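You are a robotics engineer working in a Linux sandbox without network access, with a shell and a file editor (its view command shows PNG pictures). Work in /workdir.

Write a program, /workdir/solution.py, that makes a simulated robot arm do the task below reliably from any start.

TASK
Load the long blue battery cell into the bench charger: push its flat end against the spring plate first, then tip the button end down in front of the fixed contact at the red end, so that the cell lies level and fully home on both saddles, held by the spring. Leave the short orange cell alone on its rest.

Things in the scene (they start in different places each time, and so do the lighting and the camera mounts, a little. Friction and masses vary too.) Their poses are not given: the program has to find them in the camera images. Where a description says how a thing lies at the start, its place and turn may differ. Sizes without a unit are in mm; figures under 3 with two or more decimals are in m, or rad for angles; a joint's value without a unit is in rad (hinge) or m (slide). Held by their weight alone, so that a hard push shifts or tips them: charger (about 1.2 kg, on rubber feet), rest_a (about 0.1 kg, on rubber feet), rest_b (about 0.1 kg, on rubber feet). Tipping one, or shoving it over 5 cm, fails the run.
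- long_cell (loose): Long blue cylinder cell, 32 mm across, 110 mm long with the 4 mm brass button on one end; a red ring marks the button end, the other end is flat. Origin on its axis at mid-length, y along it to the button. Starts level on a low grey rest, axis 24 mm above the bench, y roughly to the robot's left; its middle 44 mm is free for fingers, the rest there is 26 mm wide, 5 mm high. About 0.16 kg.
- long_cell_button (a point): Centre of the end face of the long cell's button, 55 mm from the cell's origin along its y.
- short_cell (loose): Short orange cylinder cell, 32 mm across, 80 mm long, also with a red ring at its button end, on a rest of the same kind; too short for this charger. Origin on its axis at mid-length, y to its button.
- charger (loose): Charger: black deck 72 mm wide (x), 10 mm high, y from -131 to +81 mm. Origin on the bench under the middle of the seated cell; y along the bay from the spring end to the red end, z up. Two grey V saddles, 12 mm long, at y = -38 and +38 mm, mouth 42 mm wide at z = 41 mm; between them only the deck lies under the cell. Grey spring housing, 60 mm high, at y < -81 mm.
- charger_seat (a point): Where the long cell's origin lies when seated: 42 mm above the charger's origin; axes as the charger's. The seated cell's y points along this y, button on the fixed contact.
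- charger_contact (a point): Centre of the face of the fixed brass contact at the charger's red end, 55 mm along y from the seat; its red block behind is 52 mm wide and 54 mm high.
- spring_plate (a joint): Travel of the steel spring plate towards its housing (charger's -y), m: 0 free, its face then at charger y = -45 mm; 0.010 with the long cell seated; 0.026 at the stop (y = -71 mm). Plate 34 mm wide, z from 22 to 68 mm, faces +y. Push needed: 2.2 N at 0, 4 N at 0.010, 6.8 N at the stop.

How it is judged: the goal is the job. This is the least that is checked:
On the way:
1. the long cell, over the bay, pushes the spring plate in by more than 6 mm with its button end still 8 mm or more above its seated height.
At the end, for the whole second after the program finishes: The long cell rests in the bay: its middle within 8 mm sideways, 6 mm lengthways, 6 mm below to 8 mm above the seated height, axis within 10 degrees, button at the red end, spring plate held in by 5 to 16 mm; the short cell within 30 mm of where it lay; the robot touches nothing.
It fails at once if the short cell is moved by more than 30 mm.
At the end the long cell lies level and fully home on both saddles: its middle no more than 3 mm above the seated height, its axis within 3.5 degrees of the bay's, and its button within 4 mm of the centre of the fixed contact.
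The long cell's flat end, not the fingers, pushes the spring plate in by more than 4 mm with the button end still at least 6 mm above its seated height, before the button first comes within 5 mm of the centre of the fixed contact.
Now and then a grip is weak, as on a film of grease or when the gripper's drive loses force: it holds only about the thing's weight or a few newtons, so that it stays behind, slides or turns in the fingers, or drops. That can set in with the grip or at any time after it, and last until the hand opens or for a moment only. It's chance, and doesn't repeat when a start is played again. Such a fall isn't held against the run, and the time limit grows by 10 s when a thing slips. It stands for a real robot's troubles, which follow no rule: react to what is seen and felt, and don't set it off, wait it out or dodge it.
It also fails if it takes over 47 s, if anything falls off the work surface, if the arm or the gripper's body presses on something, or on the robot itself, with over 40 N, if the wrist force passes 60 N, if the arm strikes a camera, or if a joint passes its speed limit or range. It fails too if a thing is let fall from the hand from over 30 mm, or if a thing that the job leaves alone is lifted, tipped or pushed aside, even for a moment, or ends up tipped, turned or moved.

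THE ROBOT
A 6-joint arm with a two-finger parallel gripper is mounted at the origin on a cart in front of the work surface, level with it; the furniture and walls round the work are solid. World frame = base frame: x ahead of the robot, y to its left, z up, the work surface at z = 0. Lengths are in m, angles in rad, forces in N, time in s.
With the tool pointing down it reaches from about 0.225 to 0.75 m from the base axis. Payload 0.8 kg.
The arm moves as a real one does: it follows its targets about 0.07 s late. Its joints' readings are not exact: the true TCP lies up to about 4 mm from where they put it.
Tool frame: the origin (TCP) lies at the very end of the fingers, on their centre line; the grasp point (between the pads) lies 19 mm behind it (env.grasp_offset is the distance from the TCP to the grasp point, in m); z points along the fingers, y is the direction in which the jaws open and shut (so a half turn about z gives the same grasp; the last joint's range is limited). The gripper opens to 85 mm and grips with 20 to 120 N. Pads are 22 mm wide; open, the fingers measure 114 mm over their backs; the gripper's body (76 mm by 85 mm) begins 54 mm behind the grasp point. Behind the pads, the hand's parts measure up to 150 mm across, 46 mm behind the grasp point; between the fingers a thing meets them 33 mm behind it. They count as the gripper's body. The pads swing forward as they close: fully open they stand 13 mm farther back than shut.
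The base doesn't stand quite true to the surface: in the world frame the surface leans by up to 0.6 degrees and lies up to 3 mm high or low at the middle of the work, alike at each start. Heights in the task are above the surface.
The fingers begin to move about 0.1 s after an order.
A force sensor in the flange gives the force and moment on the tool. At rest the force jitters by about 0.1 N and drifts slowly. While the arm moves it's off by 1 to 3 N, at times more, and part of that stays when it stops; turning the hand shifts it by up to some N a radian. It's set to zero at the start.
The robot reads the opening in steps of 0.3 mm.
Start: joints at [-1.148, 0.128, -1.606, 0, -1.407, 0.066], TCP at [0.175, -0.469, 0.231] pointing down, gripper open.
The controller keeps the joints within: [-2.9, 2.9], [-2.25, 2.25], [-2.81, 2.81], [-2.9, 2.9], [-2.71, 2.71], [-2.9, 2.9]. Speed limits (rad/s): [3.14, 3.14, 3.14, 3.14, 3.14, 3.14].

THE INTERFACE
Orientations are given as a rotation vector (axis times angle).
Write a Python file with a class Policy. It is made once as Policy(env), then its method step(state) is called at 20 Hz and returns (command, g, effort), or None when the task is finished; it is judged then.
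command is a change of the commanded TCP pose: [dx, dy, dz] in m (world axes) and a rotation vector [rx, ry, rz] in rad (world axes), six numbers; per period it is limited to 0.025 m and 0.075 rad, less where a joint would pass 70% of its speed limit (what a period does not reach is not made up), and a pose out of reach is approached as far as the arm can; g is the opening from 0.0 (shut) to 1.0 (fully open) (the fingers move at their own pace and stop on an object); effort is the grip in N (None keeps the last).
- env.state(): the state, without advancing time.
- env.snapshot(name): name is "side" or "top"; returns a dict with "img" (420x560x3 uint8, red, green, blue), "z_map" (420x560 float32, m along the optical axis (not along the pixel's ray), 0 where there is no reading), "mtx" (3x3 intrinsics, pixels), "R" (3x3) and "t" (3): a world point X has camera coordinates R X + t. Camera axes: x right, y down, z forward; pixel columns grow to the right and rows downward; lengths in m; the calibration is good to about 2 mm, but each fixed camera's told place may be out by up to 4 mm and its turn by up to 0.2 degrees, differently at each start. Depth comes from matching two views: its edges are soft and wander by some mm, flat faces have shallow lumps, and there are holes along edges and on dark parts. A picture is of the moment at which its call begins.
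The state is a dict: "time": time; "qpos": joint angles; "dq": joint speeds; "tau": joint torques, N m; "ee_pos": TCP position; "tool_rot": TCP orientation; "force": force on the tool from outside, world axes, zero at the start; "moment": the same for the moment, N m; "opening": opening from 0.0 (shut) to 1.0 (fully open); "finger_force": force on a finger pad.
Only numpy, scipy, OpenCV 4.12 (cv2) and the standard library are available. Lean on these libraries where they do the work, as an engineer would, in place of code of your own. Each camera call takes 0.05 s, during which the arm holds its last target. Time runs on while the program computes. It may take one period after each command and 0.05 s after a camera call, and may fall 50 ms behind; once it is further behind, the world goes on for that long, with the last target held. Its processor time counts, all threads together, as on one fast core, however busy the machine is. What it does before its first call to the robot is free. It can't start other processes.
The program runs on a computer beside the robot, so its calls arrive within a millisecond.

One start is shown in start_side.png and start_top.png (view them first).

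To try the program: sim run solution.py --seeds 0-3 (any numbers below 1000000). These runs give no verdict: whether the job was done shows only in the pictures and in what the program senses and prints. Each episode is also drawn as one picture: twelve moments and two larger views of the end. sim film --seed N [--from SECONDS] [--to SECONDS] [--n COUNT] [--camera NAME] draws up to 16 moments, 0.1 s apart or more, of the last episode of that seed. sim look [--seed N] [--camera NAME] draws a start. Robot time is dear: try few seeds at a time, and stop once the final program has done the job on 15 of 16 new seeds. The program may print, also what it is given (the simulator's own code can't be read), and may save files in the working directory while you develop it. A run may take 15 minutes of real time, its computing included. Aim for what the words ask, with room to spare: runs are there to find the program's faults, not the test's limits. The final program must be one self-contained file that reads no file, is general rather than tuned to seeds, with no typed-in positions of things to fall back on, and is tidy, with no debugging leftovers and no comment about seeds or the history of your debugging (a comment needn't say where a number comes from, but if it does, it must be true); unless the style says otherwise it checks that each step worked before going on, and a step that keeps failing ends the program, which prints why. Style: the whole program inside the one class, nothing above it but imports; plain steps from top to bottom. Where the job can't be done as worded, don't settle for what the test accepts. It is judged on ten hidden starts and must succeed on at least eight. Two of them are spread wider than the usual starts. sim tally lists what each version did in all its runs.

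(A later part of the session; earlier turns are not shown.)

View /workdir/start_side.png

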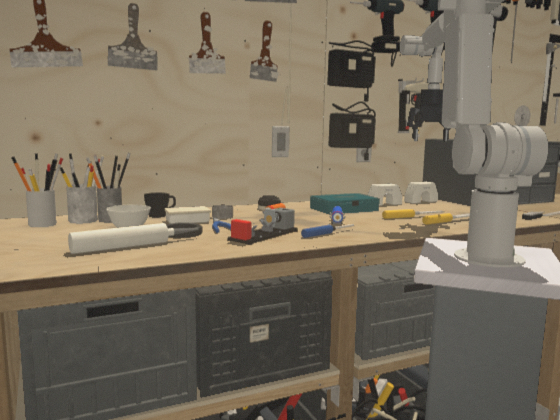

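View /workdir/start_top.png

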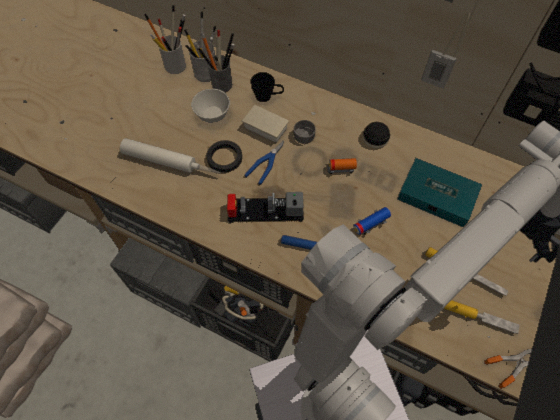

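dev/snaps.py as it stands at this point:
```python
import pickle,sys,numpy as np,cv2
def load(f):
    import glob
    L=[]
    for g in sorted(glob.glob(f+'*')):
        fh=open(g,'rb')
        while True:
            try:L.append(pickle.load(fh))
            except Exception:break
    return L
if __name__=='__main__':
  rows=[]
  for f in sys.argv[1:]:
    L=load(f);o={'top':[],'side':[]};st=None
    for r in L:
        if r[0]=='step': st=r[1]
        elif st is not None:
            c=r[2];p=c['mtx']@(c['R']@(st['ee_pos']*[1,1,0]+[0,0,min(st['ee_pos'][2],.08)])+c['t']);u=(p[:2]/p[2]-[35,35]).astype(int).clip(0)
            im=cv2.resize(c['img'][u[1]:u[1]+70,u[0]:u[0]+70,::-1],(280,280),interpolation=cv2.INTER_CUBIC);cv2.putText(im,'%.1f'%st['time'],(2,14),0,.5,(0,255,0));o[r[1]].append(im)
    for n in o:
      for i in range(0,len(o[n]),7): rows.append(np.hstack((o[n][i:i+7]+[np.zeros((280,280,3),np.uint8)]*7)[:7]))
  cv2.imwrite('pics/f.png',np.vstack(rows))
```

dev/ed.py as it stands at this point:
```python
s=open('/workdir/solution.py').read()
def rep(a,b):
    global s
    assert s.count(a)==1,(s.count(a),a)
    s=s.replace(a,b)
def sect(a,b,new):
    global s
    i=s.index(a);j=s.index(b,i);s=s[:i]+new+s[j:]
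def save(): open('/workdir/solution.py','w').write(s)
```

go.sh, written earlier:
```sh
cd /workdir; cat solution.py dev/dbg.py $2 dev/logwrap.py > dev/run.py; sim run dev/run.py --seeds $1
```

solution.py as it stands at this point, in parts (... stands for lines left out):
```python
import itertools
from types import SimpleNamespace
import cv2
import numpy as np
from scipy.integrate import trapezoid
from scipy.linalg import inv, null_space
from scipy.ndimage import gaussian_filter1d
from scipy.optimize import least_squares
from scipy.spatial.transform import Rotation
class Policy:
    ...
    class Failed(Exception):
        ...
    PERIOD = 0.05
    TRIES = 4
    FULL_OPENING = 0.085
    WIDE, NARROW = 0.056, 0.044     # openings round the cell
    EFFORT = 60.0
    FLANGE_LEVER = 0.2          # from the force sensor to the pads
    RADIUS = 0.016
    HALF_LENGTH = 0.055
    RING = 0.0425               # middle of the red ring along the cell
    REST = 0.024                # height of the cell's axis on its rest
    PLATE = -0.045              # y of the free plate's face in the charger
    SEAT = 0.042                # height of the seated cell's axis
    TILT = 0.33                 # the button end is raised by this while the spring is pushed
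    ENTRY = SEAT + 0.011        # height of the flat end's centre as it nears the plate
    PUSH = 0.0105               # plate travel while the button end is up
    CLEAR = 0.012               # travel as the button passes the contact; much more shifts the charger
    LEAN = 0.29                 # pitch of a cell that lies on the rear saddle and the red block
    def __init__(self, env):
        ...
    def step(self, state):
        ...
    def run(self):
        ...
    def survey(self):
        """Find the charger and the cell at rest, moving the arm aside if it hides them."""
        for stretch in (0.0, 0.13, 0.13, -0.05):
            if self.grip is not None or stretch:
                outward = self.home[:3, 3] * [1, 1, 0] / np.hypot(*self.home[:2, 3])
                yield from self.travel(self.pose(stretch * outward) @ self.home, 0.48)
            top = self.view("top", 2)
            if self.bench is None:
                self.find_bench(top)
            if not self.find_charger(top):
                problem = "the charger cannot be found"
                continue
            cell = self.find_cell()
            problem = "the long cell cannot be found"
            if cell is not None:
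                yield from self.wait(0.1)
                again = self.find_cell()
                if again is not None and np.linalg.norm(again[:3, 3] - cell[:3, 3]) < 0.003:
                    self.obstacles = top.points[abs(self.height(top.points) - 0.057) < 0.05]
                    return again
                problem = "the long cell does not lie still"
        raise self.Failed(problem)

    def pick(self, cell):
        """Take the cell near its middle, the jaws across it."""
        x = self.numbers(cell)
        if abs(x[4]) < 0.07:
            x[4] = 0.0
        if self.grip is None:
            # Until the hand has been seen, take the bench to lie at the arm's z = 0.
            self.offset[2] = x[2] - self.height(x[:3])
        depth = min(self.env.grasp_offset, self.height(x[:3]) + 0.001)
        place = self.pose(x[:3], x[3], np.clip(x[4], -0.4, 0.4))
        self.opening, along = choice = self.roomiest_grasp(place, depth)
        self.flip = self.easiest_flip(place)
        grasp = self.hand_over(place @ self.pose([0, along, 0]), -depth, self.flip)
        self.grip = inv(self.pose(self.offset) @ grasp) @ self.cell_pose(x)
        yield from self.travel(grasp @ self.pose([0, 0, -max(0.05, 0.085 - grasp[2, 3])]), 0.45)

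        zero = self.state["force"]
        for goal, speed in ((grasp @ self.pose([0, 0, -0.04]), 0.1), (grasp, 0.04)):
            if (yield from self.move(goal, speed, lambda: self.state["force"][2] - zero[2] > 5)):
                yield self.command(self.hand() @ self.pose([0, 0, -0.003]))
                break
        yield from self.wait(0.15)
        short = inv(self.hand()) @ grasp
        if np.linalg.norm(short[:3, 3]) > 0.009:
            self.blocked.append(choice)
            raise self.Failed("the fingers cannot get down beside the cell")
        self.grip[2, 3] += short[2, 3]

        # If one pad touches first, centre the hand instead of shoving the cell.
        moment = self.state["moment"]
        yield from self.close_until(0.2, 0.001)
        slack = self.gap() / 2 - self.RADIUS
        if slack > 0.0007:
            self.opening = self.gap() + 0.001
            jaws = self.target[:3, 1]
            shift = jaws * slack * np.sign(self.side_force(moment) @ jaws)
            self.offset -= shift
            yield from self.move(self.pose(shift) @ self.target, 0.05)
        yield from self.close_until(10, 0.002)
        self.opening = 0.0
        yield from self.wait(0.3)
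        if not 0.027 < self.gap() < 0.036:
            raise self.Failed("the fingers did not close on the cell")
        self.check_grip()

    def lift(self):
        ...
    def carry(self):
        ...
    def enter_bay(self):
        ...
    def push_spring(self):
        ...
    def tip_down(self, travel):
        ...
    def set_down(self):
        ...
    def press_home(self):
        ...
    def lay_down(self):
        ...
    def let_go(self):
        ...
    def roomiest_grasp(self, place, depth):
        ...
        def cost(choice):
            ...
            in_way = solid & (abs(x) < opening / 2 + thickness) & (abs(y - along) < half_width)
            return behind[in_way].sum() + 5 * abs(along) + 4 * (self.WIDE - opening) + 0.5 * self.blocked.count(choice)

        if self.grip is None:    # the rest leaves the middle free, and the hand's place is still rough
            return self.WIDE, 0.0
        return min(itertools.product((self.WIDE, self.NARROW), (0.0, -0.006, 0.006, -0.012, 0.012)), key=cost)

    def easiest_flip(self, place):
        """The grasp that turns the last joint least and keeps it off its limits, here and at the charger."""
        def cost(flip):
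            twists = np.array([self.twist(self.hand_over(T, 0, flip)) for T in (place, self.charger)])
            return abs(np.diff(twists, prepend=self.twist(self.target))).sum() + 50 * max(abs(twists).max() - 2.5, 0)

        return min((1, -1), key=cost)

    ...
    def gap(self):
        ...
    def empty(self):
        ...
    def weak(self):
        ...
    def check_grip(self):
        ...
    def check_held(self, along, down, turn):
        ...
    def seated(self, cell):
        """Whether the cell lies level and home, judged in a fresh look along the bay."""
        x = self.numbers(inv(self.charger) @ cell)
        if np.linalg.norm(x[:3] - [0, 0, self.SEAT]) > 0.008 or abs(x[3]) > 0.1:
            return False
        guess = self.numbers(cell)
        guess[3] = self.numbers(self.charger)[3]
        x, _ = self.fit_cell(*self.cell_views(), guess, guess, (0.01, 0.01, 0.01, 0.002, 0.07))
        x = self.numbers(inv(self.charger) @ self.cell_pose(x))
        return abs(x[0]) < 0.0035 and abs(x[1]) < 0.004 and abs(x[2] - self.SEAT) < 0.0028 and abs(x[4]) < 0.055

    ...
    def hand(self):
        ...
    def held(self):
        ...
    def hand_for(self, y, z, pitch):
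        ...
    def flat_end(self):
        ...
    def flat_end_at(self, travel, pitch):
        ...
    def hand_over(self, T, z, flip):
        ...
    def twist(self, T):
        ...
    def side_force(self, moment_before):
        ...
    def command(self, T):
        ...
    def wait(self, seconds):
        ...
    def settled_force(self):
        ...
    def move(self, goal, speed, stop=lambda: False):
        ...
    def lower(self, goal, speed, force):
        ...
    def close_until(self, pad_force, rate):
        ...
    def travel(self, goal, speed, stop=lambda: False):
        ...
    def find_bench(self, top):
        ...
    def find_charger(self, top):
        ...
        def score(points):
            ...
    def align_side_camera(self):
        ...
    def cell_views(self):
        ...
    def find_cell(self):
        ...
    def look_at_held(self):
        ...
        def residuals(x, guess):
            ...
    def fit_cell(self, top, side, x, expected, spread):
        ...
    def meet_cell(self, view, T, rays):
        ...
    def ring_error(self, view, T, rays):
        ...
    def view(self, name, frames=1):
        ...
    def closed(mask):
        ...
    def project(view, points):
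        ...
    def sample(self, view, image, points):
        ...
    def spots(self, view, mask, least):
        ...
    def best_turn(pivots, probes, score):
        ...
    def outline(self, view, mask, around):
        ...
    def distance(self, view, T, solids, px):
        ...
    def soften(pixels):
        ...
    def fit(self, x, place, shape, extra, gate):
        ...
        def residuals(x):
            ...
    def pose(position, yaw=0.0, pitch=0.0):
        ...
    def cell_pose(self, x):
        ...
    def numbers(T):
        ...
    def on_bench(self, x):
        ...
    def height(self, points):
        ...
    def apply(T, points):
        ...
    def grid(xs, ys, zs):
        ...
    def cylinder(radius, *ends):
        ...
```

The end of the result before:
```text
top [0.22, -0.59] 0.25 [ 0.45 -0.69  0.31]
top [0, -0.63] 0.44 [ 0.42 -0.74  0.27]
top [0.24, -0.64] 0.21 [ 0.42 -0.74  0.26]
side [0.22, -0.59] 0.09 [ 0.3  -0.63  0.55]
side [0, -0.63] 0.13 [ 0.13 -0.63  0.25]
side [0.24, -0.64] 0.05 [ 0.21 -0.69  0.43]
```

```bash
cd /workdir; sh dev/go.sh 8 dev/inj4.py; python3 - <<'E'
import sys,glob,os;sys.path.insert(0,'dev')
from snaps import *
f=max(glob.glob('data/r*.pkl'),key=os.path.getmtime);ims=[]
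for r in load(f):
    if r[0]=='snap':
        c=r[2];im=c['img'][...,::-1].copy()
        for x in np.arange(.2,.71,.1):
            for y in np.arange(-.5,.21,.1):
                p=c['mtx']@(c['R']@[x,y,.02]+c['t']);cv2.circle(im,tuple((p[:2]/p[2]).astype(int).tolist()),2,(0,255,0) if x>.25 else (0,0,255),-1)
        ims.append(im)
cv2.imwrite('pics/f.png',np.vstack([np.hstack(ims[:3]),np.hstack(ims[3:6])]))
E
```

View /workdir/pics/f.png

```text
seed 8: ran (8.7 s)
  peaks (forces smoothed over 0.04 s; joint_speed as a share of its limit): {'wrist_N': 1.25, 'joint_speed': 0.33}
  printed:
    /workdir/data/r19054_1827.pkl
    [-1.16  0.49 -1.15  0.   -1.49  0.05] [ 0.22 -0.59  0.23] [0.3 0.3 0.1]
    [-1.51  0.49 -1.16 -0.   -1.5   0.05] [ 0.   -0.63  0.23] [-1.6  2.2 -0.2]
    [-1.65  0.13 -1.61 -0.   -1.41  0.07] [-0.07 -0.49  0.23] [-2.2  2.8  0.2]
    [-1.16  0.66 -1.04  0.   -1.44  0.05] [ 0.24 -0.64  0.17] [-0.3 -0.1 -0.2]
    [-1.62 -0.29 -2.    0.   -1.43  0.09] [-0.05 -0.35  0.23] [-2.3  2.6 -0.1]
seed 8 drawn, picture: /workdir/pics/film_26_8.png
1 run
```

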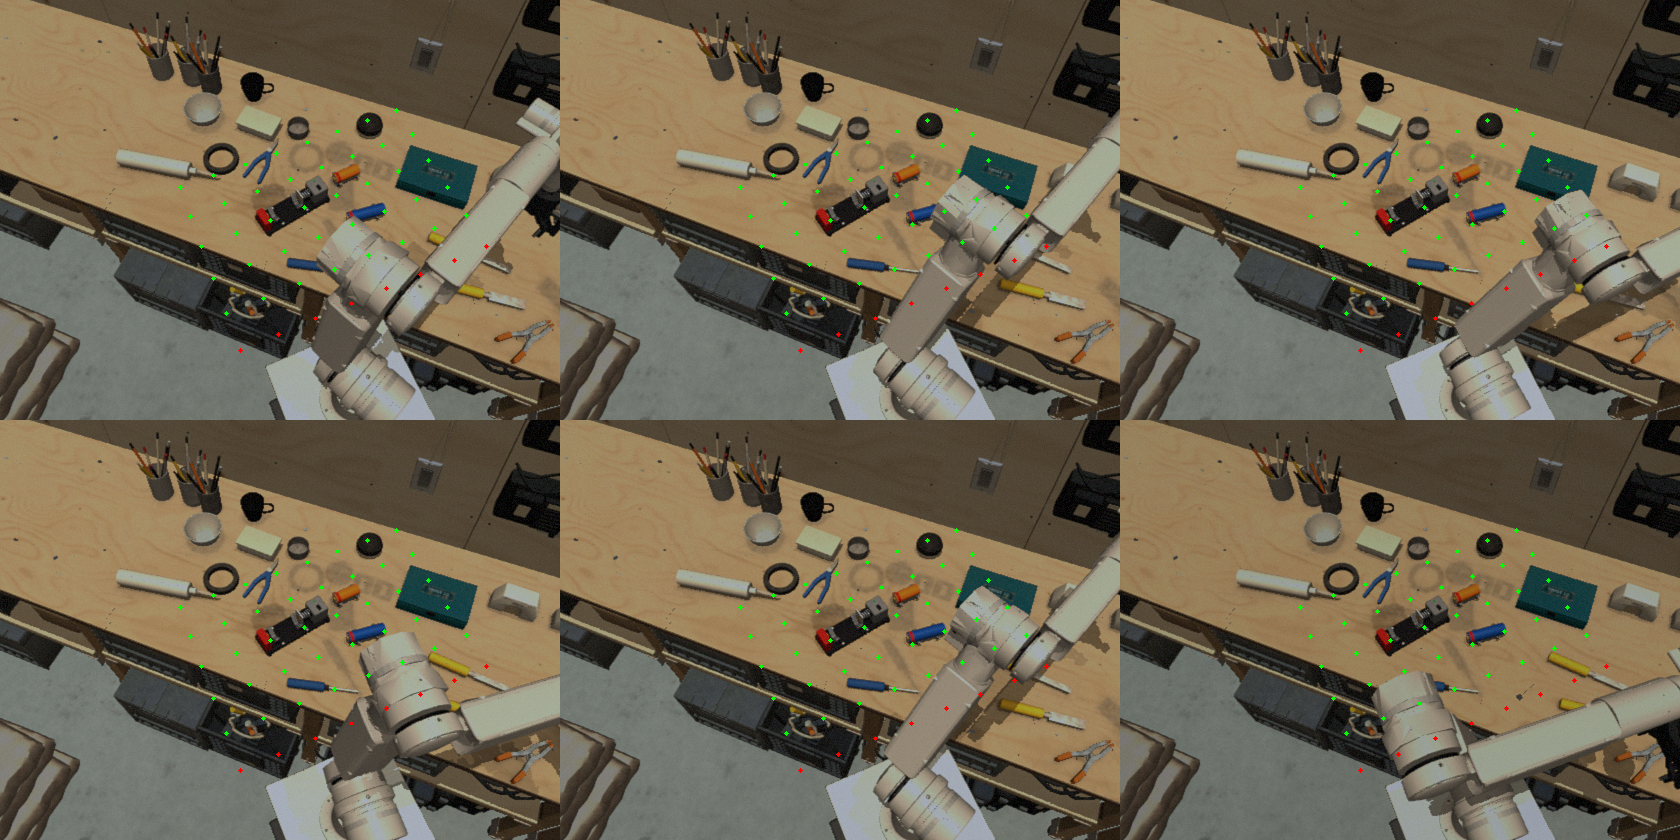

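```bash
cd /workdir/dev; python3 - <<'E'
from ed import *
sect('        for stretch in (0.0','            top = self.view("top", 2)','''        outward = self.home[:3, 3] * [1, 1, 0] / np.hypot(*self.home[:2, 3])
        for swing, stretch in ((0.0, 0.0), (-0.35, 0.13), (-0.5, -0.15), (-0.35, 0.13)):
            if self.grip is not None or swing:
                yield from self.travel(self.pose(0, swing) @ self.pose(stretch * outward) @ self.home, 0.48)
''')
save()
d=open('dbg.py').read().replace("def _wrap","""    def roomiest_grasp(s,*a):
        o=super().roomiest_grasp(*a); s.say('grasp',o); return o
def _wrap""",1);open('dbg.py','w').write(d)
E
sh go.sh 8-10 dev/inj3.py
```

```text
seed 8: ran (30.8 s)
  peaks (forces smoothed over 0.04 s; joint_speed as a share of its limit): {'wrist_N': 23.27, 'joint_speed': 0.45}
  printed:
    /workdir/data/r19148_1872.pkl
       [0.20] charger [513.5, -48.3, 3.7, 173.0, 3.8]
       [0.30] cell ([415.8, -245.8, 27.8, -104.0, 0.0], 'h', 24.0, 'rel', [-130.4, -177.6, 24.0, -277.0, -1.9], [[67, 17, 7]])
       [0.50] cell ([415.8, -245.8, 27.8, -103.4, 0.0], 'h', 24.0, 'rel', [-130.4, -177.6, 24.0, -276.4, -1.9], [[67, 17, 7]])
       [0.50] grasp (0.056, 0.0)
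       [5.75] pick None off [-2.0, 0.2, 3.8] F [-3.5, 3.8, 4.9] gap 30.1 ff 59 cy -48.3 bay [-0.46, 0.34, -1.89, -0.0, -0.91, 1.21]
    7.4 s: the cell slipped out of the fingers.
       [7.40] lay_down None off [-2.0, 0.2, 3.8] F [-1.8, 0.6, -0.9] gap 0.0 ff 0 cy -48.3 bay [-44.3, -52.3, 110.4, -91.9, 215.0]
       [9.25] charger [513.5, -48.4, 3.7, 172.8, 3.8]
       [9.35] cell ([469.6, -164.9, 19.8, 628.6, 15.7], 'h', 16.1, 'rel', [-63.3, -107.1, 16.1, 455.9, 9.7], [[61, 16, 9], [61, 16, 9]])
       [9.55] cell ([469.6, -164.9, 19.8, 630.6, 20.4], 'h', 16.1, 'rel', [-63.4, -107.1, 16.1, 457.8, 14.4], [[62, 16, 9], [62, 16, 9]])
       [9.55] seated False []
       [9.55] grasp (0.044, 0.012)
    13.1 s: the fingers cannot get down beside the cell.
       [13.10] lay_down None off [-2.0, 0.2, 3.8] F [2.0, -0.5, -0.3] gap 44.0 ff 0 cy -48.4 bay [-63.5, -107.6, 28.2, 458.2, -7.8]
       [15.90] charger [513.5, -48.4, 3.7, 172.7, 3.8]
       [16.00] cell ([469.5, -164.8, 19.9, 631.0, 22.4], 'h', 16.2, 'rel', [-63.5, -107.1, 16.2, 458.3, 16.4], [[62, 16, 9], [62, 16, 9]])
       [16.20] cell ([469.5, -164.7, 19.9, 628.3, 20.7], 'h', 16.3, 'rel', [-63.4, -107.0, 16.3, 455.6, 14.7], [[63, 16, 9], [63, 16, 9]])
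       [16.20] seated False []
       [16.20] grasp (0.044, 0.012)
    19.8 s: the fingers cannot get down beside the cell.
       [19.75] lay_down None off [-2.0, 0.2, 3.8] F [1.7, -0.5, -0.2] gap 44.0 ff 0 cy -48.4 bay [-62.8, -107.7, 27.8, 456.4, -9.1]
       [22.55] charger [513.5, -48.3, 3.7, 173.1, 3.8]
       [22.65] cell ([469.5, -164.6, 19.9, 628.0, 24.0], 'h', 16.2, 'rel', [-63.5, -106.9, 16.2, 455.0, 18.0], [[63, 15, 8], [63, 15, 8]])
       [22.85] cell ([469.6, -164.9, 19.8, 629.3, 18.6], 'h', 16.1, 'rel', [-63.4, -107.3, 16.1, 456.2, 12.5], [[62, 16, 9], [62, 16, 9]])
       [22.85] seated False []
       [22.85] grasp (0.044, 0.012)
    26.4 s: the fingers cannot get down beside the cell.
       [26.40] lay_down None off [-2.0, 0.2, 3.8] F [2.2, -0.7, -0.1] gap 44.0 ff 0 cy -48.3 bay [-62.8, -108.0, 27.7, 457.1, -9.2]
       [29.20] charger [513.4, -48.4, 3.7, 173.2, 3.8]
       [29.30] cell ([469.4, -164.6, 20.0, 630.2, 24.9], 'h', 16.3, 'rel', [-63.5, -106.8, 16.3, 457.0, 18.9], [[63, 16, 8], [63, 16, 8]])
       [29.50] cell ([469.5, -164.7, 19.8, 628.3, 22.1], 'h', 16.1, 'rel', [-63.4, -107.0, 16.1, 455.1, 16.1], [[63, 16, 9], [63, 16, 9]])
       [29.50] seated False []
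    Stopped: the fingers cannot get down beside the cell, after 4 tries.
seed 9: ran (29.07 s, 0.12 s of it while the program computed)
  peaks (forces smoothed over 0.04 s; joint_speed as a share of its limit): {'wrist_N': 12.72, 'joint_speed': 0.46}
  printed:
    /workdir/data/r19152_1874.pkl
       [0.20] charger [607.8, 13.6, -4.2, -253.8, 0.9]
       [0.30] cell ([455.7, -273.1, 19.6, -199.4, -0.0], 'h', 24.0, 'rel', [-75.3, -315.8, 24.0, 54.4, -1.0], [[81, 29, 7]])
       [0.50] cell ([455.6, -273.2, 19.6, -198.8, -0.0], 'h', 24.0, 'rel', [-75.3, -315.8, 24.0, 55.0, -1.0], [[81, 28, 7]])
       [0.50] grasp (0.056, 0.0)
       [5.65] pick None off [6.4, -1.3, -4.4] F [-2.9, -0.5, 5.9] gap 30.1 ff 59 cy 13.6 bay [-0.48, 0.43, -1.76, -0.0, -0.94, 1.29]
    7.7 s: the cell slipped out of the fingers.
       [7.70] lay_down None off [6.4, -1.3, -4.4] F [-1.3, -2.4, -0.8] gap 0.0 ff 0 cy 13.6 bay [-14.5, -50.8, 111.7, 13.6, 264.6]
       [9.80] charger [607.9, 13.7, -4.2, -254.0, 0.9]
       [9.90] cell ([451.9, -101.4, 11.7, 283.2, 22.7], 'h', 15.9, 'rel', [-122.1, -150.6, 15.9, 537.3, 21.3], [[68, 15, 9], [68, 15, 9]])
       [10.10] cell ([451.9, -101.5, 11.7, 284.7, 18.2], 'h', 15.9, 'rel', [-122.1, -150.8, 15.9, 538.7, 16.8], [[68, 16, 9], [68, 16, 9]])
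       [10.10] seated False []
       [10.10] grasp (0.056, 0.0)
       [15.50] pick None off [6.4, -1.3, -4.4] F [-0.1, -0.5, 1.7] gap 30.1 ff 59 cy 13.7 bay [-0.15, 0.29, -1.98, -0.0, -0.87, 1.14]
       [17.72] held [0.4, 2.1, 0.6, -0.2, -7.5] [[50, 42, 6], [49, 44, 7], [48, 41, 4]]
       [17.72] carry None off [7.3, 0.5, -3.5] F [-1.6, -2.6, -2.0] gap 30.1 ff 59 cy 13.7 bay [0.3, 13.9, 113.8, 0.6, 328.5]
       [20.37] held [-0.6, 1.1, 0.5, -0.6, 20.4] [[47, 45, 4], [46, 43, 5], [47, 44, 1]]
       [20.37] push_spring None off [7.3, 0.5, -3.5] F [-0.5, 2.1, -1.7] gap 30.1 ff 59 cy 14.7 bay [0.2, 1.7, 69.4, -0.2, 329.8]
       [21.32] tip_down True off [7.3, 0.5, -3.5] F [-0.1, 2.4, -1.1] gap 30.1 ff 60 cy 14.7 bay [0.1, -2.1, 45.6, 1.6, 5.4]
       [21.92] set_down None off [7.3, 0.5, -3.5] F [1.7, 1.9, 3.2] gap 30.1 ff 60 cy 14.7 bay [1.3, -2.0, 42.8, 0.3, -0.5]
       [24.67] press_home None off [7.3, 0.5, -3.5] F [-4.2, -2.6, 12.5] gap 0.0 ff 6 cy 14.7 bay [0.4, -0.3, 69.9, -0.1, -0.8]
       [27.37] charger [608.4, 13.9, -4.2, -256.6, 0.9]
       [27.47] cell ([611.5, 14.4, 36.3, -284.9, -30.3], 'h', 40.5, 'rel', [2.8, 1.3, 40.5, -28.3, -31.2], [[73, 41, 0], [73, 42, 0]])
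       [27.67] cell ([611.4, 14.5, 36.2, -286.4, -36.9], 'h', 40.4, 'rel', [2.7, 1.4, 40.4, -29.8, -37.8], [[76, 43, 0], [76, 43, 0]])
       [27.77] seated True [2.3, 1.7, 41.1, -0.1, -11.7]
    The long cell is home in the charger.
seed 10: ran (28.87 s, 0.12 s of it while the program computed)
  peaks (forces smoothed over 0.04 s; joint_speed as a share of its limit): {'wrist_N': 16.91, 'joint_speed': 0.47}
  printed:
    /workdir/data/r19150_1877.pkl
       [0.20] charger [576.8, 54.2, -6.5, -211.0, 6.1]
       [0.30] cell ([532.1, -282.2, 15.3, 212.1, 0.4], 'h', 24.0, 'rel', [26.6, -338.2, 24.0, 423.1, -7.2], [[64, 10, 6]])
       [0.50] cell ([531.9, -282.2, 15.3, 216.1, 0.4], 'h', 24.0, 'rel', [26.5, -338.2, 24.0, 427.0, -7.2], [[63, 10, 6]])
       [0.50] grasp (0.056, 0.0)
       [5.95] pick None off [1.6, 0.3, -8.7] F [0.3, 2.4, 3.1] gap 30.1 ff 59 cy 54.2 bay [-0.43, 0.61, -1.51, -0.0, -1.02, 0.92]
    8.0 s: the cell slipped out of the fingers.
       [8.00] lay_down None off [1.6, 0.3, -8.7] F [0.2, 1.0, 0.3] gap 0.0 ff 0 cy 54.2 bay [6.3, -67.0, 111.9, 101.1, 251.4]
       [10.10] charger [576.8, 54.1, -6.5, -212.0, 6.1]
       [10.20] cell ([469.1, -144.2, 9.3, 337.5, 18.1], 'h', 16.8, 'rel', [-63.7, -216.5, 16.8, 549.5, 10.2], [[61, 12, 7], [61, 12, 7]])
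       [10.40] cell ([469.0, -144.2, 9.5, 339.5, 15.4], 'h', 17.0, 'rel', [-63.7, -216.5, 17.0, 551.5, 7.6], [[61, 12, 7], [61, 12, 7]])
       [10.40] seated False []
       [10.40] grasp (0.044, 0.0)
       [15.15] pick None off [1.6, 0.3, -8.7] F [-0.1, 0.4, 1.3] gap 29.8 ff 59 cy 54.1 bay [-0.23, 0.36, -1.88, -0.0, -0.9, 1.0]
       [17.52] held [1.2, 3.2, 0.1, 1.0, 3.6] [[47, 38, 9], [47, 35, 9], [47, 38, 9]]
       [17.52] carry None off [3.3, 3.0, -7.4] F [0.7, 1.6, -1.3] gap 30.4 ff 44 cy 54.1 bay [0.9, 15.0, 114.2, 0.9, 328.3]
       [20.22] held [0.4, 2.0, -2.0, 0.7, -18.4] [[44, 38, 8], [44, 38, 7], [43, 38, 7]]
       [20.22] push_spring None off [3.3, 3.0, -7.4] F [1.0, 5.7, -0.6] gap 29.8 ff 64 cy 54.3 bay [0.2, 1.6, 69.3, -0.3, 329.7]
       [21.17] tip_down True off [3.3, 3.0, -7.4] F [1.4, 5.5, 4.4] gap 29.8 ff 64 cy 54.3 bay [0.2, -2.0, 45.7, 0.7, 5.7]
       [21.57] set_down None off [3.3, 3.0, -7.4] F [-1.4, 5.6, 10.0] gap 29.8 ff 65 cy 54.3 bay [0.4, -1.9, 45.5, -0.9, -0.1]
       [24.42] press_home None off [3.3, 3.0, -7.4] F [-4.2, 0.3, 16.5] gap 0.0 ff 8 cy 54.3 bay [0.4, -0.2, 69.6, 0.0, -0.9]
       [27.17] charger [577.5, 54.3, -6.5, -216.5, 6.1]
       [27.27] cell ([578.9, 54.5, 35.4, -220.1, -6.5], 'h', 41.9, 'rel', [1.1, 0.7, 41.9, -3.6, -12.5], [[81, 39, 0], [81, 39, 0]])
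       [27.47] cell ([578.9, 54.4, 35.3, -223.4, -11.8], 'h', 41.8, 'rel', [1.2, 0.7, 41.8, -6.9, -17.8], [[81, 38, 0], [81, 38, 0]])
       [27.57] seated True [1.1, 0.6, 41.8, -0.1, -14.7]
    The long cell is home in the charger.
seed 8 drawn, picture: /workdir/pics/film_29_8.png
seed 9 drawn, picture: /workdir/pics/film_29_9.png
seed 10 drawn, picture: /workdir/pics/film_29_10.png
3 run
```

```bash
cd /workdir; python3 - <<'E'
import sys;sys.path.insert(0,'dev')
from snaps import *
np.set_printoptions(suppress=True,precision=2,linewidth=200)
L=load('data/r19148_1872.pkl')
for f,a,b in(('',12.6,13.15),('',19.3,19.8)):
  for r in L:
    if r[0]=='step' and a<r[1]['time']<b:
        s=r[1];print(round(s['time'],2),round(s['opening']*85,1),round(s['finger_force'],1),s['ee_pos']*1e3,s['force'],s['moment'])
sn=[r for r in L if r[0]=='snap'];o=[]
for n in('top','side'):
    c=[r[2] for r in sn if r[1]==n][-1];p=c['mtx']@(c['R']@[.49,-.15,.02]+c['t']);u=(p[:2]/p[2]-[45,35]).astype(int)
    o.append(cv2.resize(c['img'][u[1]:u[1]+70,u[0]:u[0]+90,::-1],None,fx=9,fy=9,interpolation=cv2.INTER_CUBIC))
cv2.imwrite('pics/f.png',np.hstack(o))
E
sim film --seed 8 --from 12.7 --to 13.0 --n 1 --camera side
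```

View /workdir/pics/f.png

```text
12.65 44.0 0.0 [ 464.57 -155.82   17.7 ] [ 1.66 -0.8   0.44] [ 0.01  0.01 -0.03]
12.7 44.0 0.0 [ 464.58 -155.79   15.8 ] [ 2.34 -0.72 -0.01] [-0.    0.   -0.04]
12.75 44.0 0.0 [ 464.58 -155.78   13.89] [ 2.08 -0.7   0.22] [ 0.   -0.01 -0.04]
12.8 44.0 0.0 [ 464.58 -155.77   11.99] [ 2.03 -0.94  0.48] [-0.   -0.   -0.03]
12.85 44.0 0.0 [ 464.59 -155.76   10.09] [ 1.85 -0.84  0.24] [-0.    0.   -0.03]
12.9 44.0 3.0 [ 464.78 -155.79    8.33] [1.85 0.06 6.55] [ 0.23 -0.22 -0.01]
12.95 44.0 5.9 [ 465.27 -155.9     7.8 ] [-1.2   1.24 12.36] [ 0.54 -0.09  0.11]
13.0 44.0 0.1 [ 464.79 -155.82    9.24] [ 2.12 -0.56 -0.06] [ 0.04  0.01 -0.02]
13.05 44.0 0.0 [ 464.43 -155.87   10.57] [ 2.03 -0.79 -0.13] [-0.01  0.02 -0.04]
13.1 44.0 0.0 [ 464.52 -155.93   10.95] [ 2.03 -0.54 -0.27] [-0.   -0.   -0.03]
19.35 44.0 0.0 [ 464.57 -155.59   14.62] [ 2.06 -0.92  0.67] [ 0.    0.   -0.03]
19.4 44.0 0.0 [ 464.58 -155.57   12.62] [ 2.32 -0.5   0.9 ] [-0.   -0.01 -0.03]
19.45 44.0 0.0 [ 464.58 -155.56   10.62] [ 1.86 -0.51  0.73] [-0.01 -0.   -0.04]
19.5 44.0 1.5 [ 464.64 -155.56    8.66] [ 1.8  -0.13  3.23] [ 0.12 -0.16 -0.04]
19.55 44.0 8.4 [ 465.34 -155.73    7.63] [-4.88  1.13 25.39] [ 0.87 -0.04  0.22]
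19.6 44.0 8.8 [ 465.68 -155.81    7.61] [-5.35  2.58 17.94] [0.84 0.32 0.27]
19.65 44.0 0.7 [ 465.21 -155.7     8.98] [-0.37  0.31  1.59] [0.14 0.22 0.02]
19.7 44.0 0.0 [ 465.25 -155.84   10.18] [1.62 0.01 0.36] [-0.    0.01 -0.03]
19.75 44.0 0.0 [ 465.32 -155.91   10.38] [ 1.65 -0.5  -0.17] [-0.   -0.   -0.03]
picture: /workdir/pics/part_1_8.png
```

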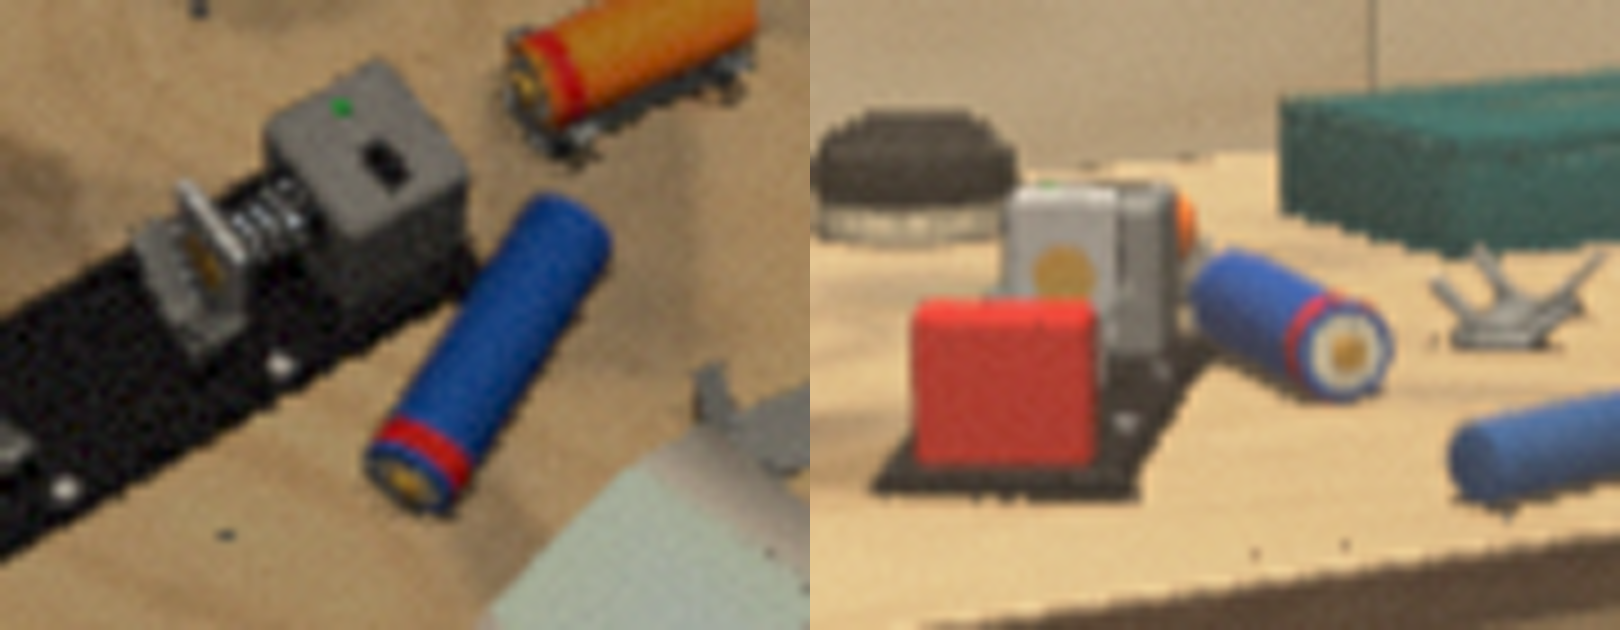

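```bash
cd /workdir/dev; python3 - <<'E'
from ed import *
sect('        depth = min(self.env.grasp_offset','        yield from self.travel(grasp @','''        pitch = np.clip(x[4], -0.4, 0.4)
        place = self.pose(x[:3], x[3], pitch)
        self.opening, along, _ = choice = self.roomiest_grasp(place)
        place, depth = self.grasp_frame(place, choice)
        self.flip = self.easiest_flip(place)
        grasp = self.hand_over(place, -depth, self.flip)
        self.grip = inv(self.pose(self.offset) @ grasp) @ place @ self.pose([0, -along, 0], 0.0, x[4] - pitch)
''')
sect('    def roomiest_grasp','    def easiest_flip','''    def grasp_frame(self, place, choice):
        """A grasp's frame on the cell's axis, and how far past the axis the fingertips go."""
        _, along, roll = choice
        T = place @ self.pose([0, along, 0])
        T[:3, :3] = T[:3, :3] @ Rotation.from_euler("y", roll).as_matrix()
        return T, min(self.env.grasp_offset, self.height(T[:3, 3]) + 0.001 - 0.018 * abs(roll))

    def roomiest_grasp(self, place):
        """The (opening, shift along the cell, roll about it) with the least in the fingers' way."""
        if self.grip is None:    # the rest leaves the middle free
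            return self.WIDE, 0.0, 0.0
        points = self.obstacles[np.linalg.norm(self.obstacles - place[:3, 3], axis=1) < 0.14]
        x, y, z = self.apply(inv(place), points).T
        points = points[(np.hypot(x, z) > self.RADIUS + 0.007) | (abs(y) > self.HALF_LENGTH + 0.007)]

        def cost(choice):
            opening, along, roll = choice
            T, depth = self.grasp_frame(place, choice)
            x, y, z = self.apply(inv(T), points).T
            behind = z + depth
            thickness = np.interp(behind, (0, 0.037, 0.065), (0.012, 0.019, 0.048))
            half_width = np.interp(behind, (0.037, 0.05), (0.014, 0.023))
            in_way = (behind > 0) & (abs(x) < opening / 2 + thickness) & (abs(y) < half_width)
            unusual = 5 * abs(along) + 4 * (self.WIDE - opening) + abs(roll)
            return choice in self.blocked, behind[in_way].sum() + unusual

        return min(itertools.product((self.WIDE, self.NARROW), (0.0, -0.006, 0.006, -0.012, 0.012), (0.0, -0.2, 0.2)),
                   key=cost)

''')
rep('abs(x[0]) < 0.0035 and','abs(x[0]) < 0.004 and')
save()
E
cat > inj5.py <<'E'

_Q=Policy
class Policy(_Q):
    # dev only: let go of the cell over the bay once
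    n=0
    def enter_bay(s):
        if not s.n:
            s.n=1; s.opening=0.04; yield from s.wait(.3); s.opening=0; yield from s.wait(.4); s.check_grip()
        yield from super().enter_bay()
E
sh go.sh 8 dev/inj3.py; sh go.sh 11-12 dev/inj5.py
```

```text
seed 8: ran (35.28 s, 0.13 s of it while the program computed)
  peaks (forces smoothed over 0.04 s; joint_speed as a share of its limit): {'wrist_N': 17.28, 'joint_speed': 0.45}
  printed:
    /workdir/data/r19488_1984.pkl
       [0.20] charger [513.5, -48.3, 3.7, 173.0, 3.8]
       [0.30] cell ([415.8, -245.8, 27.8, -104.0, 0.0], 'h', 24.0, 'rel', [-130.4, -177.6, 24.0, -277.0, -1.9], [[67, 17, 7]])
       [0.50] cell ([415.8, -245.8, 27.8, -103.4, 0.0], 'h', 24.0, 'rel', [-130.4, -177.6, 24.0, -276.4, -1.9], [[67, 17, 7]])
       [0.50] grasp (0.056, 0.0, 0.0)
       [5.75] pick None off [-2.0, 0.2, 3.8] F [-3.5, 3.8, 4.9] gap 30.1 ff 59 cy -48.3 bay [-0.46, 0.34, -1.89, -0.0, -0.91, 1.21]
    7.4 s: the cell slipped out of the fingers.
       [7.40] lay_down None off [-2.0, 0.2, 3.8] F [-1.8, 0.6, -0.9] gap 0.0 ff 0 cy -48.3 bay [-44.3, -52.3, 110.4, -91.9, 215.0]
       [9.25] charger [513.5, -48.4, 3.7, 172.9, 3.8]
       [9.35] cell ([468.4, -163.3, 19.6, 629.8, 9.2], 'h', 15.9, 'rel', [-64.2, -105.4, 15.9, 456.9, 3.2], [[63, 18, 8], [63, 18, 8]])
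       [9.55] cell ([468.3, -163.3, 19.5, 633.3, 16.5], 'h', 15.9, 'rel', [-64.4, -105.3, 15.9, 460.4, 10.4], [[65, 18, 8], [65, 18, 8]])
       [9.55] seated False []
       [9.55] grasp (0.044, 0.006, -0.2)
    14.2 s: the grip has gone weak.
       [14.25] lay_down None off [-2.0, 0.2, 3.8] F [0.9, -0.5, -3.1] gap 30.9 ff 20 cy -48.4 bay [-64.3, -105.6, 16.4, 460.2, -7.3]
       [17.05] charger [513.5, -48.4, 3.7, 172.9, 3.8]
       [17.15] cell ([468.0, -163.8, 19.8, 642.3, 23.7], 'h', 16.2, 'rel', [-64.7, -105.8, 16.2, 469.5, 17.7], [[63, 17, 8], [63, 17, 8]])
       [17.35] cell ([468.0, -163.8, 19.8, 642.3, 24.8], 'h', 16.1, 'rel', [-64.7, -105.8, 16.1, 469.5, 18.7], [[63, 17, 8], [63, 17, 8]])
       [17.35] seated False []
       [17.35] grasp (0.044, 0.006, -0.2)
       [22.05] pick None off [-2.0, 0.2, 3.8] F [1.4, -1.1, 0.9] gap 29.8 ff 59 cy -48.4 bay [-0.36, 0.31, -1.94, 0.24, -0.8, 0.41]
       [24.07] held [-2.1, -0.3, 0.2, 0.0, -21.1] [[24, 0, 10], [20, 1, 0], [17, 2, 0]]
       [24.07] carry None off [-4.0, -0.2, 3.1] F [-0.9, 0.3, -3.0] gap 29.8 ff 59 cy -48.4 bay [-2.1, 11.9, 112.2, 1.0, 328.3]
       [26.78] held [0.4, 0.8, 0.6, 0.1, -12.5] [[26, 2, 10], [21, 1, 0], [21, 0, 0]]
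       [26.78] push_spring None off [-4.0, -0.2, 3.1] F [-0.9, 4.7, -2.1] gap 29.8 ff 59 cy -48.3 bay [0.0, 1.6, 69.1, -0.1, 329.7]
       [27.78] tip_down True off [-4.0, -0.2, 3.1] F [-1.5, 5.9, -0.4] gap 29.8 ff 59 cy -48.3 bay [0.3, -2.1, 45.4, 2.2, 4.1]
       [28.33] set_down None off [-4.0, -0.2, 3.1] F [-5.2, 5.9, 5.7] gap 29.8 ff 60 cy -48.3 bay [0.5, -2.4, 43.4, -0.2, -1.3]
       [31.08] press_home None off [-4.0, -0.2, 3.1] F [-5.6, 1.4, 16.6] gap 0.0 ff 8 cy -48.3 bay [0.1, -6.5, 65.6, -0.1, -1.0]
       [33.58] charger [513.2, -48.1, 3.7, 175.2, 3.8]
       [33.68] cell ([514.5, -46.6, 46.3, 173.3, 11.9], 'h', 42.6, 'rel', [1.3, 1.4, 42.6, -1.8, 8.2], [[69, 19, 0], [72, 19, 0]])
       [33.88] cell ([514.6, -46.6, 46.4, 173.7, 12.8], 'h', 42.7, 'rel', [1.4, 1.4, 42.7, -1.4, 9.0], [[71, 19, 0], [72, 19, 0]])
       [33.98] seated True [1.5, 1.3, 42.4, -0.0, 6.1]
    The long cell is home in the charger.
seed 8 drawn, picture: /workdir/pics/film_30_8.png
1 run
seed 11: ran (37.73 s, 0.12 s of it while the program computed)
  peaks (forces smoothed over 0.04 s; joint_speed as a share of its limit): {'wrist_N': 19.79, 'joint_speed': 0.55}
  printed:
    /workdir/data/r19674_2007.pkl
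       [0.20] charger [520.5, -61.4, -8.9, -282.3, -0.8]
       [0.30] cell ([358.1, -340.6, 15.9, -168.1, -0.1], 'h', 24.0, 'rel', [-78.4, -313.4, 24.0, 114.2, -0.1], [[84, 27, 6]])
       [0.50] cell ([358.2, -340.6, 15.9, -167.1, -0.1], 'h', 24.0, 'rel', [-78.3, -313.4, 24.0, 115.2, -0.1], [[84, 27, 7]])
       [0.50] grasp (0.056, 0.0, 0.0)
    5.6 s: the grip has gone weak.
       [5.60] lay_down None off [-1.6, 0.3, -8.1] F [-1.3, 0.1, 0.7] gap 31.5 ff 5 cy -61.4 bay [-78.1, -313.7, 24.6, 115.2, -0.9]
       [8.05] charger [520.5, -61.4, -8.9, -282.6, -0.8]
       [8.15] cell ([357.7, -340.4, 16.7, -154.0, 4.8], 'h', 24.8, 'rel', [-78.7, -313.3, 24.8, 128.6, 4.7], [[82, 28, 7], [82, 27, 7]])
       [8.35] cell ([358.0, -340.7, 16.2, -159.1, -4.1], 'h', 24.3, 'rel', [-78.3, -313.5, 24.3, 123.5, -4.2], [[82, 26, 6], [82, 26, 6]])
       [8.35] seated False []
       [8.35] grasp (0.056, 0.0, 0.0)
       [13.20] pick None off [-1.6, 0.3, -8.1] F [-2.2, 1.9, 2.5] gap 30.1 ff 59 cy -61.4 bay [-0.69, 0.37, -1.86, -0.0, -0.92, 1.04]
       [15.75] held [0.6, 3.1, 0.2, 0.1, -16.8] [[48, 40, 7], [50, 39, 8], [48, 41, 4]]
       [15.75] carry None off [-0.1, 3.1, -7.6] F [-2.0, -1.0, -2.3] gap 30.1 ff 59 cy -61.4 bay [0.3, 15.0, 113.5, 0.5, 328.5]
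    16.4 s: the cell slipped out of the fingers.
       [16.45] lay_down None off [-0.1, 3.1, -7.6] F [-2.0, -1.3, -1.2] gap 0.3 ff 0 cy -61.4 bay [1.0, 14.8, 114.0, -0.1, 329.2]
       [18.45] charger [521.3, -61.4, -8.9, -288.0, -0.8]
       [18.55] cell ([527.4, -49.3, 49.2, -324.5, 290.9], 'h', 58.1, 'rel', [2.0, 13.3, 58.1, -34.4, 291.9], [[83, 60, 8], [82, 18, 0]])
       [18.75] cell ([527.5, -49.2, 49.2, -326.8, 289.8], 'h', 58.1, 'rel', [2.1, 13.4, 58.1, -36.7, 290.9], [[82, 60, 8], [80, 13, 0]])
       [18.75] seated False []
       [18.75] grasp (0.056, 0.0, 0.0)
       [24.65] pick None off [-0.1, 3.1, -7.6] F [-0.7, 2.2, 3.7] gap 30.1 ff 59 cy -61.4 bay [-0.19, 0.38, -1.75, 0.34, -1.0, -1.62]
       [25.97] held [-0.1, 0.4, 0.1, 0.3, -3.2] [[50, 44, 7], [50, 44, 7], [49, 44, 4]]
       [25.97] carry None off [-0.1, 3.4, -7.4] F [2.2, 2.7, -0.5] gap 30.1 ff 59 cy -61.4 bay [0.4, 11.7, 113.6, -0.2, 330.8]
       [28.62] held [0.4, -0.9, -0.2, -0.2, -32.7] [[46, 44, 7], [47, 44, 8], [46, 41, 6]]
       [28.62] push_spring None off [-0.1, 3.4, -7.4] F [2.9, 6.9, 0.4] gap 30.1 ff 59 cy -60.5 bay [0.4, 1.6, 69.6, -0.0, 331.6]
       [29.57] tip_down True off [-0.1, 3.4, -7.4] F [4.0, 9.2, 0.0] gap 30.1 ff 59 cy -60.5 bay [0.2, -2.2, 45.3, 2.6, 6.4]
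       [29.98] set_down None off [-0.1, 3.4, -7.4] F [-0.6, 9.6, 8.1] gap 30.1 ff 60 cy -60.5 bay [0.0, -2.1, 44.9, 0.6, 0.8]
       [32.73] press_home None off [-0.1, 3.4, -7.4] F [-3.3, 4.9, 19.6] gap 0.0 ff 10 cy -60.5 bay [0.5, -0.3, 72.7, -0.0, 1.0]
       [36.02] charger [521.4, -61.4, -8.9, -289.9, -0.8]
       [36.12] cell ([522.5, -60.4, 32.8, -282.4, -7.9], 'h', 41.7, 'rel', [0.5, 1.2, 41.7, 7.4, -7.1], [[84, 40, 0], [84, 42, 0]])
       [36.33] cell ([522.7, -60.6, 32.6, -285.8, -15.2], 'h', 41.5, 'rel', [0.7, 1.1, 41.5, 4.0, -14.4], [[84, 43, 0], [85, 42, 0]])
       [36.42] seated True [0.7, 1.2, 41.5, -0.1, -12.0]
    The long cell is home in the charger.
seed 12: ran (31.3 s, 0.1 s of it while the program computed)
  peaks (forces smoothed over 0.04 s; joint_speed as a share of its limit): {'wrist_N': 13.34, 'joint_speed': 0.4}
  printed:
    /workdir/data/r19673_2008.pkl
       [0.20] charger [609.6, 156.2, -2.3, -192.3, 5.0]
       [0.30] cell ([490.1, -135.4, 20.4, -42.8, -0.2], 'h', 24.1, 'rel', [-61.6, -309.0, 24.1, 149.6, -5.5], [[76, 24, 7]])
       [0.50] cell ([490.0, -135.4, 20.4, -41.4, -0.2], 'h', 24.1, 'rel', [-61.7, -308.9, 24.1, 150.9, -5.6], [[76, 23, 7]])
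       [0.50] grasp (0.056, 0.0, 0.0)
       [6.10] pick None off [1.0, -0.0, -3.7] F [-1.5, 2.0, 4.5] gap 30.1 ff 59 cy 156.2 bay [-0.2, 0.39, -1.82, -0.0, -0.93, 1.41]
       [8.65] held [-0.3, 2.6, 1.0, 1.0, 9.0] [[50, 57, 9], [50, 56, 10], [50, 57, 9]]
       [8.65] carry None off [1.1, 2.0, -1.5] F [-0.6, 1.5, -1.9] gap 30.1 ff 59 cy 156.2 bay [-0.5, 13.9, 114.9, 0.6, 328.3]
    9.3 s: the cell slipped out of the fingers.
       [9.35] lay_down None off [1.1, 2.0, -1.5] F [-0.5, 1.6, 0.2] gap 0.3 ff 0 cy 156.2 bay [-0.1, 13.7, 115.7, -0.1, 329.4]
       [11.80] charger [610.1, 155.9, -2.3, -198.3, 5.0]
       [11.90] cell ([616.7, 167.7, 56.1, -264.9, 285.8], 'h', 58.4, 'rel', [4.0, 13.1, 58.4, -65.7, 281.0], [[82, 74, 10], [82, 28, 0]])
       [12.10] cell ([616.7, 167.7, 56.1, -265.5, 283.6], 'h', 58.3, 'rel', [4.0, 13.1, 58.3, -66.3, 278.8], [[80, 69, 10], [82, 24, 0]])
       [12.10] seated False []
       [12.10] grasp (0.056, 0.0, 0.0)
       [18.05] pick None off [1.1, 2.0, -1.5] F [0.8, -1.1, 2.6] gap 30.1 ff 59 cy 155.9 bay [0.2, 0.58, -1.47, 0.31, -0.99, -1.26]
       [19.40] held [-0.0, 0.1, -0.8, -0.2, 18.2] [[48, 63, 9], [48, 64, 9], [49, 64, 9]]
       [19.40] carry None off [1.1, 2.0, -1.6] F [3.6, 0.4, -1.9] gap 30.1 ff 59 cy 155.9 bay [0.3, 11.8, 113.1, 0.3, 330.6]
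       [22.10] held [0.1, -0.0, -0.7, 0.2, -7.1] [[49, 52, 10], [49, 53, 10], [49, 50, 10]]
       [22.10] push_spring None off [1.1, 2.0, -1.6] F [4.1, 4.5, -0.7] gap 30.1 ff 59 cy 156.2 bay [0.1, 1.6, 69.5, -0.1, 331.6]
       [23.05] tip_down True off [1.1, 2.0, -1.6] F [4.5, 4.7, -0.5] gap 30.1 ff 59 cy 156.2 bay [0.3, -2.0, 45.5, 1.7, 7.8]
       [23.55] set_down None off [1.1, 2.0, -1.6] F [2.3, 4.2, 7.4] gap 30.1 ff 60 cy 156.2 bay [0.2, -2.0, 44.2, 0.6, 1.0]
       [26.30] press_home None off [1.1, 2.0, -1.6] F [0.2, -1.7, 13.3] gap 0.0 ff 6 cy 156.2 bay [0.3, -0.3, 72.0, -0.1, 1.0]
       [29.60] charger [610.6, 156.2, -2.3, -199.4, 5.0]
       [29.70] cell ([611.6, 156.8, 40.0, -210.3, -16.1], 'h', 42.3, 'rel', [0.8, 1.0, 42.3, -11.0, -21.0], [[83, 50, 0], [83, 50, 0]])
       [29.90] cell ([611.5, 157.0, 40.0, -208.1, -16.8], 'h', 42.3, 'rel', [0.7, 1.2, 42.3, -8.8, -21.7], [[83, 50, 0], [83, 50, 0]])
       [30.00] seated True [0.6, 1.0, 42.2, -0.2, -24.5]
    The long cell is home in the charger.
seed 11 drawn, picture: /workdir/pics/film_32_11.png
seed 12 drawn, picture: /workdir/pics/film_32_12.png
2 run
```

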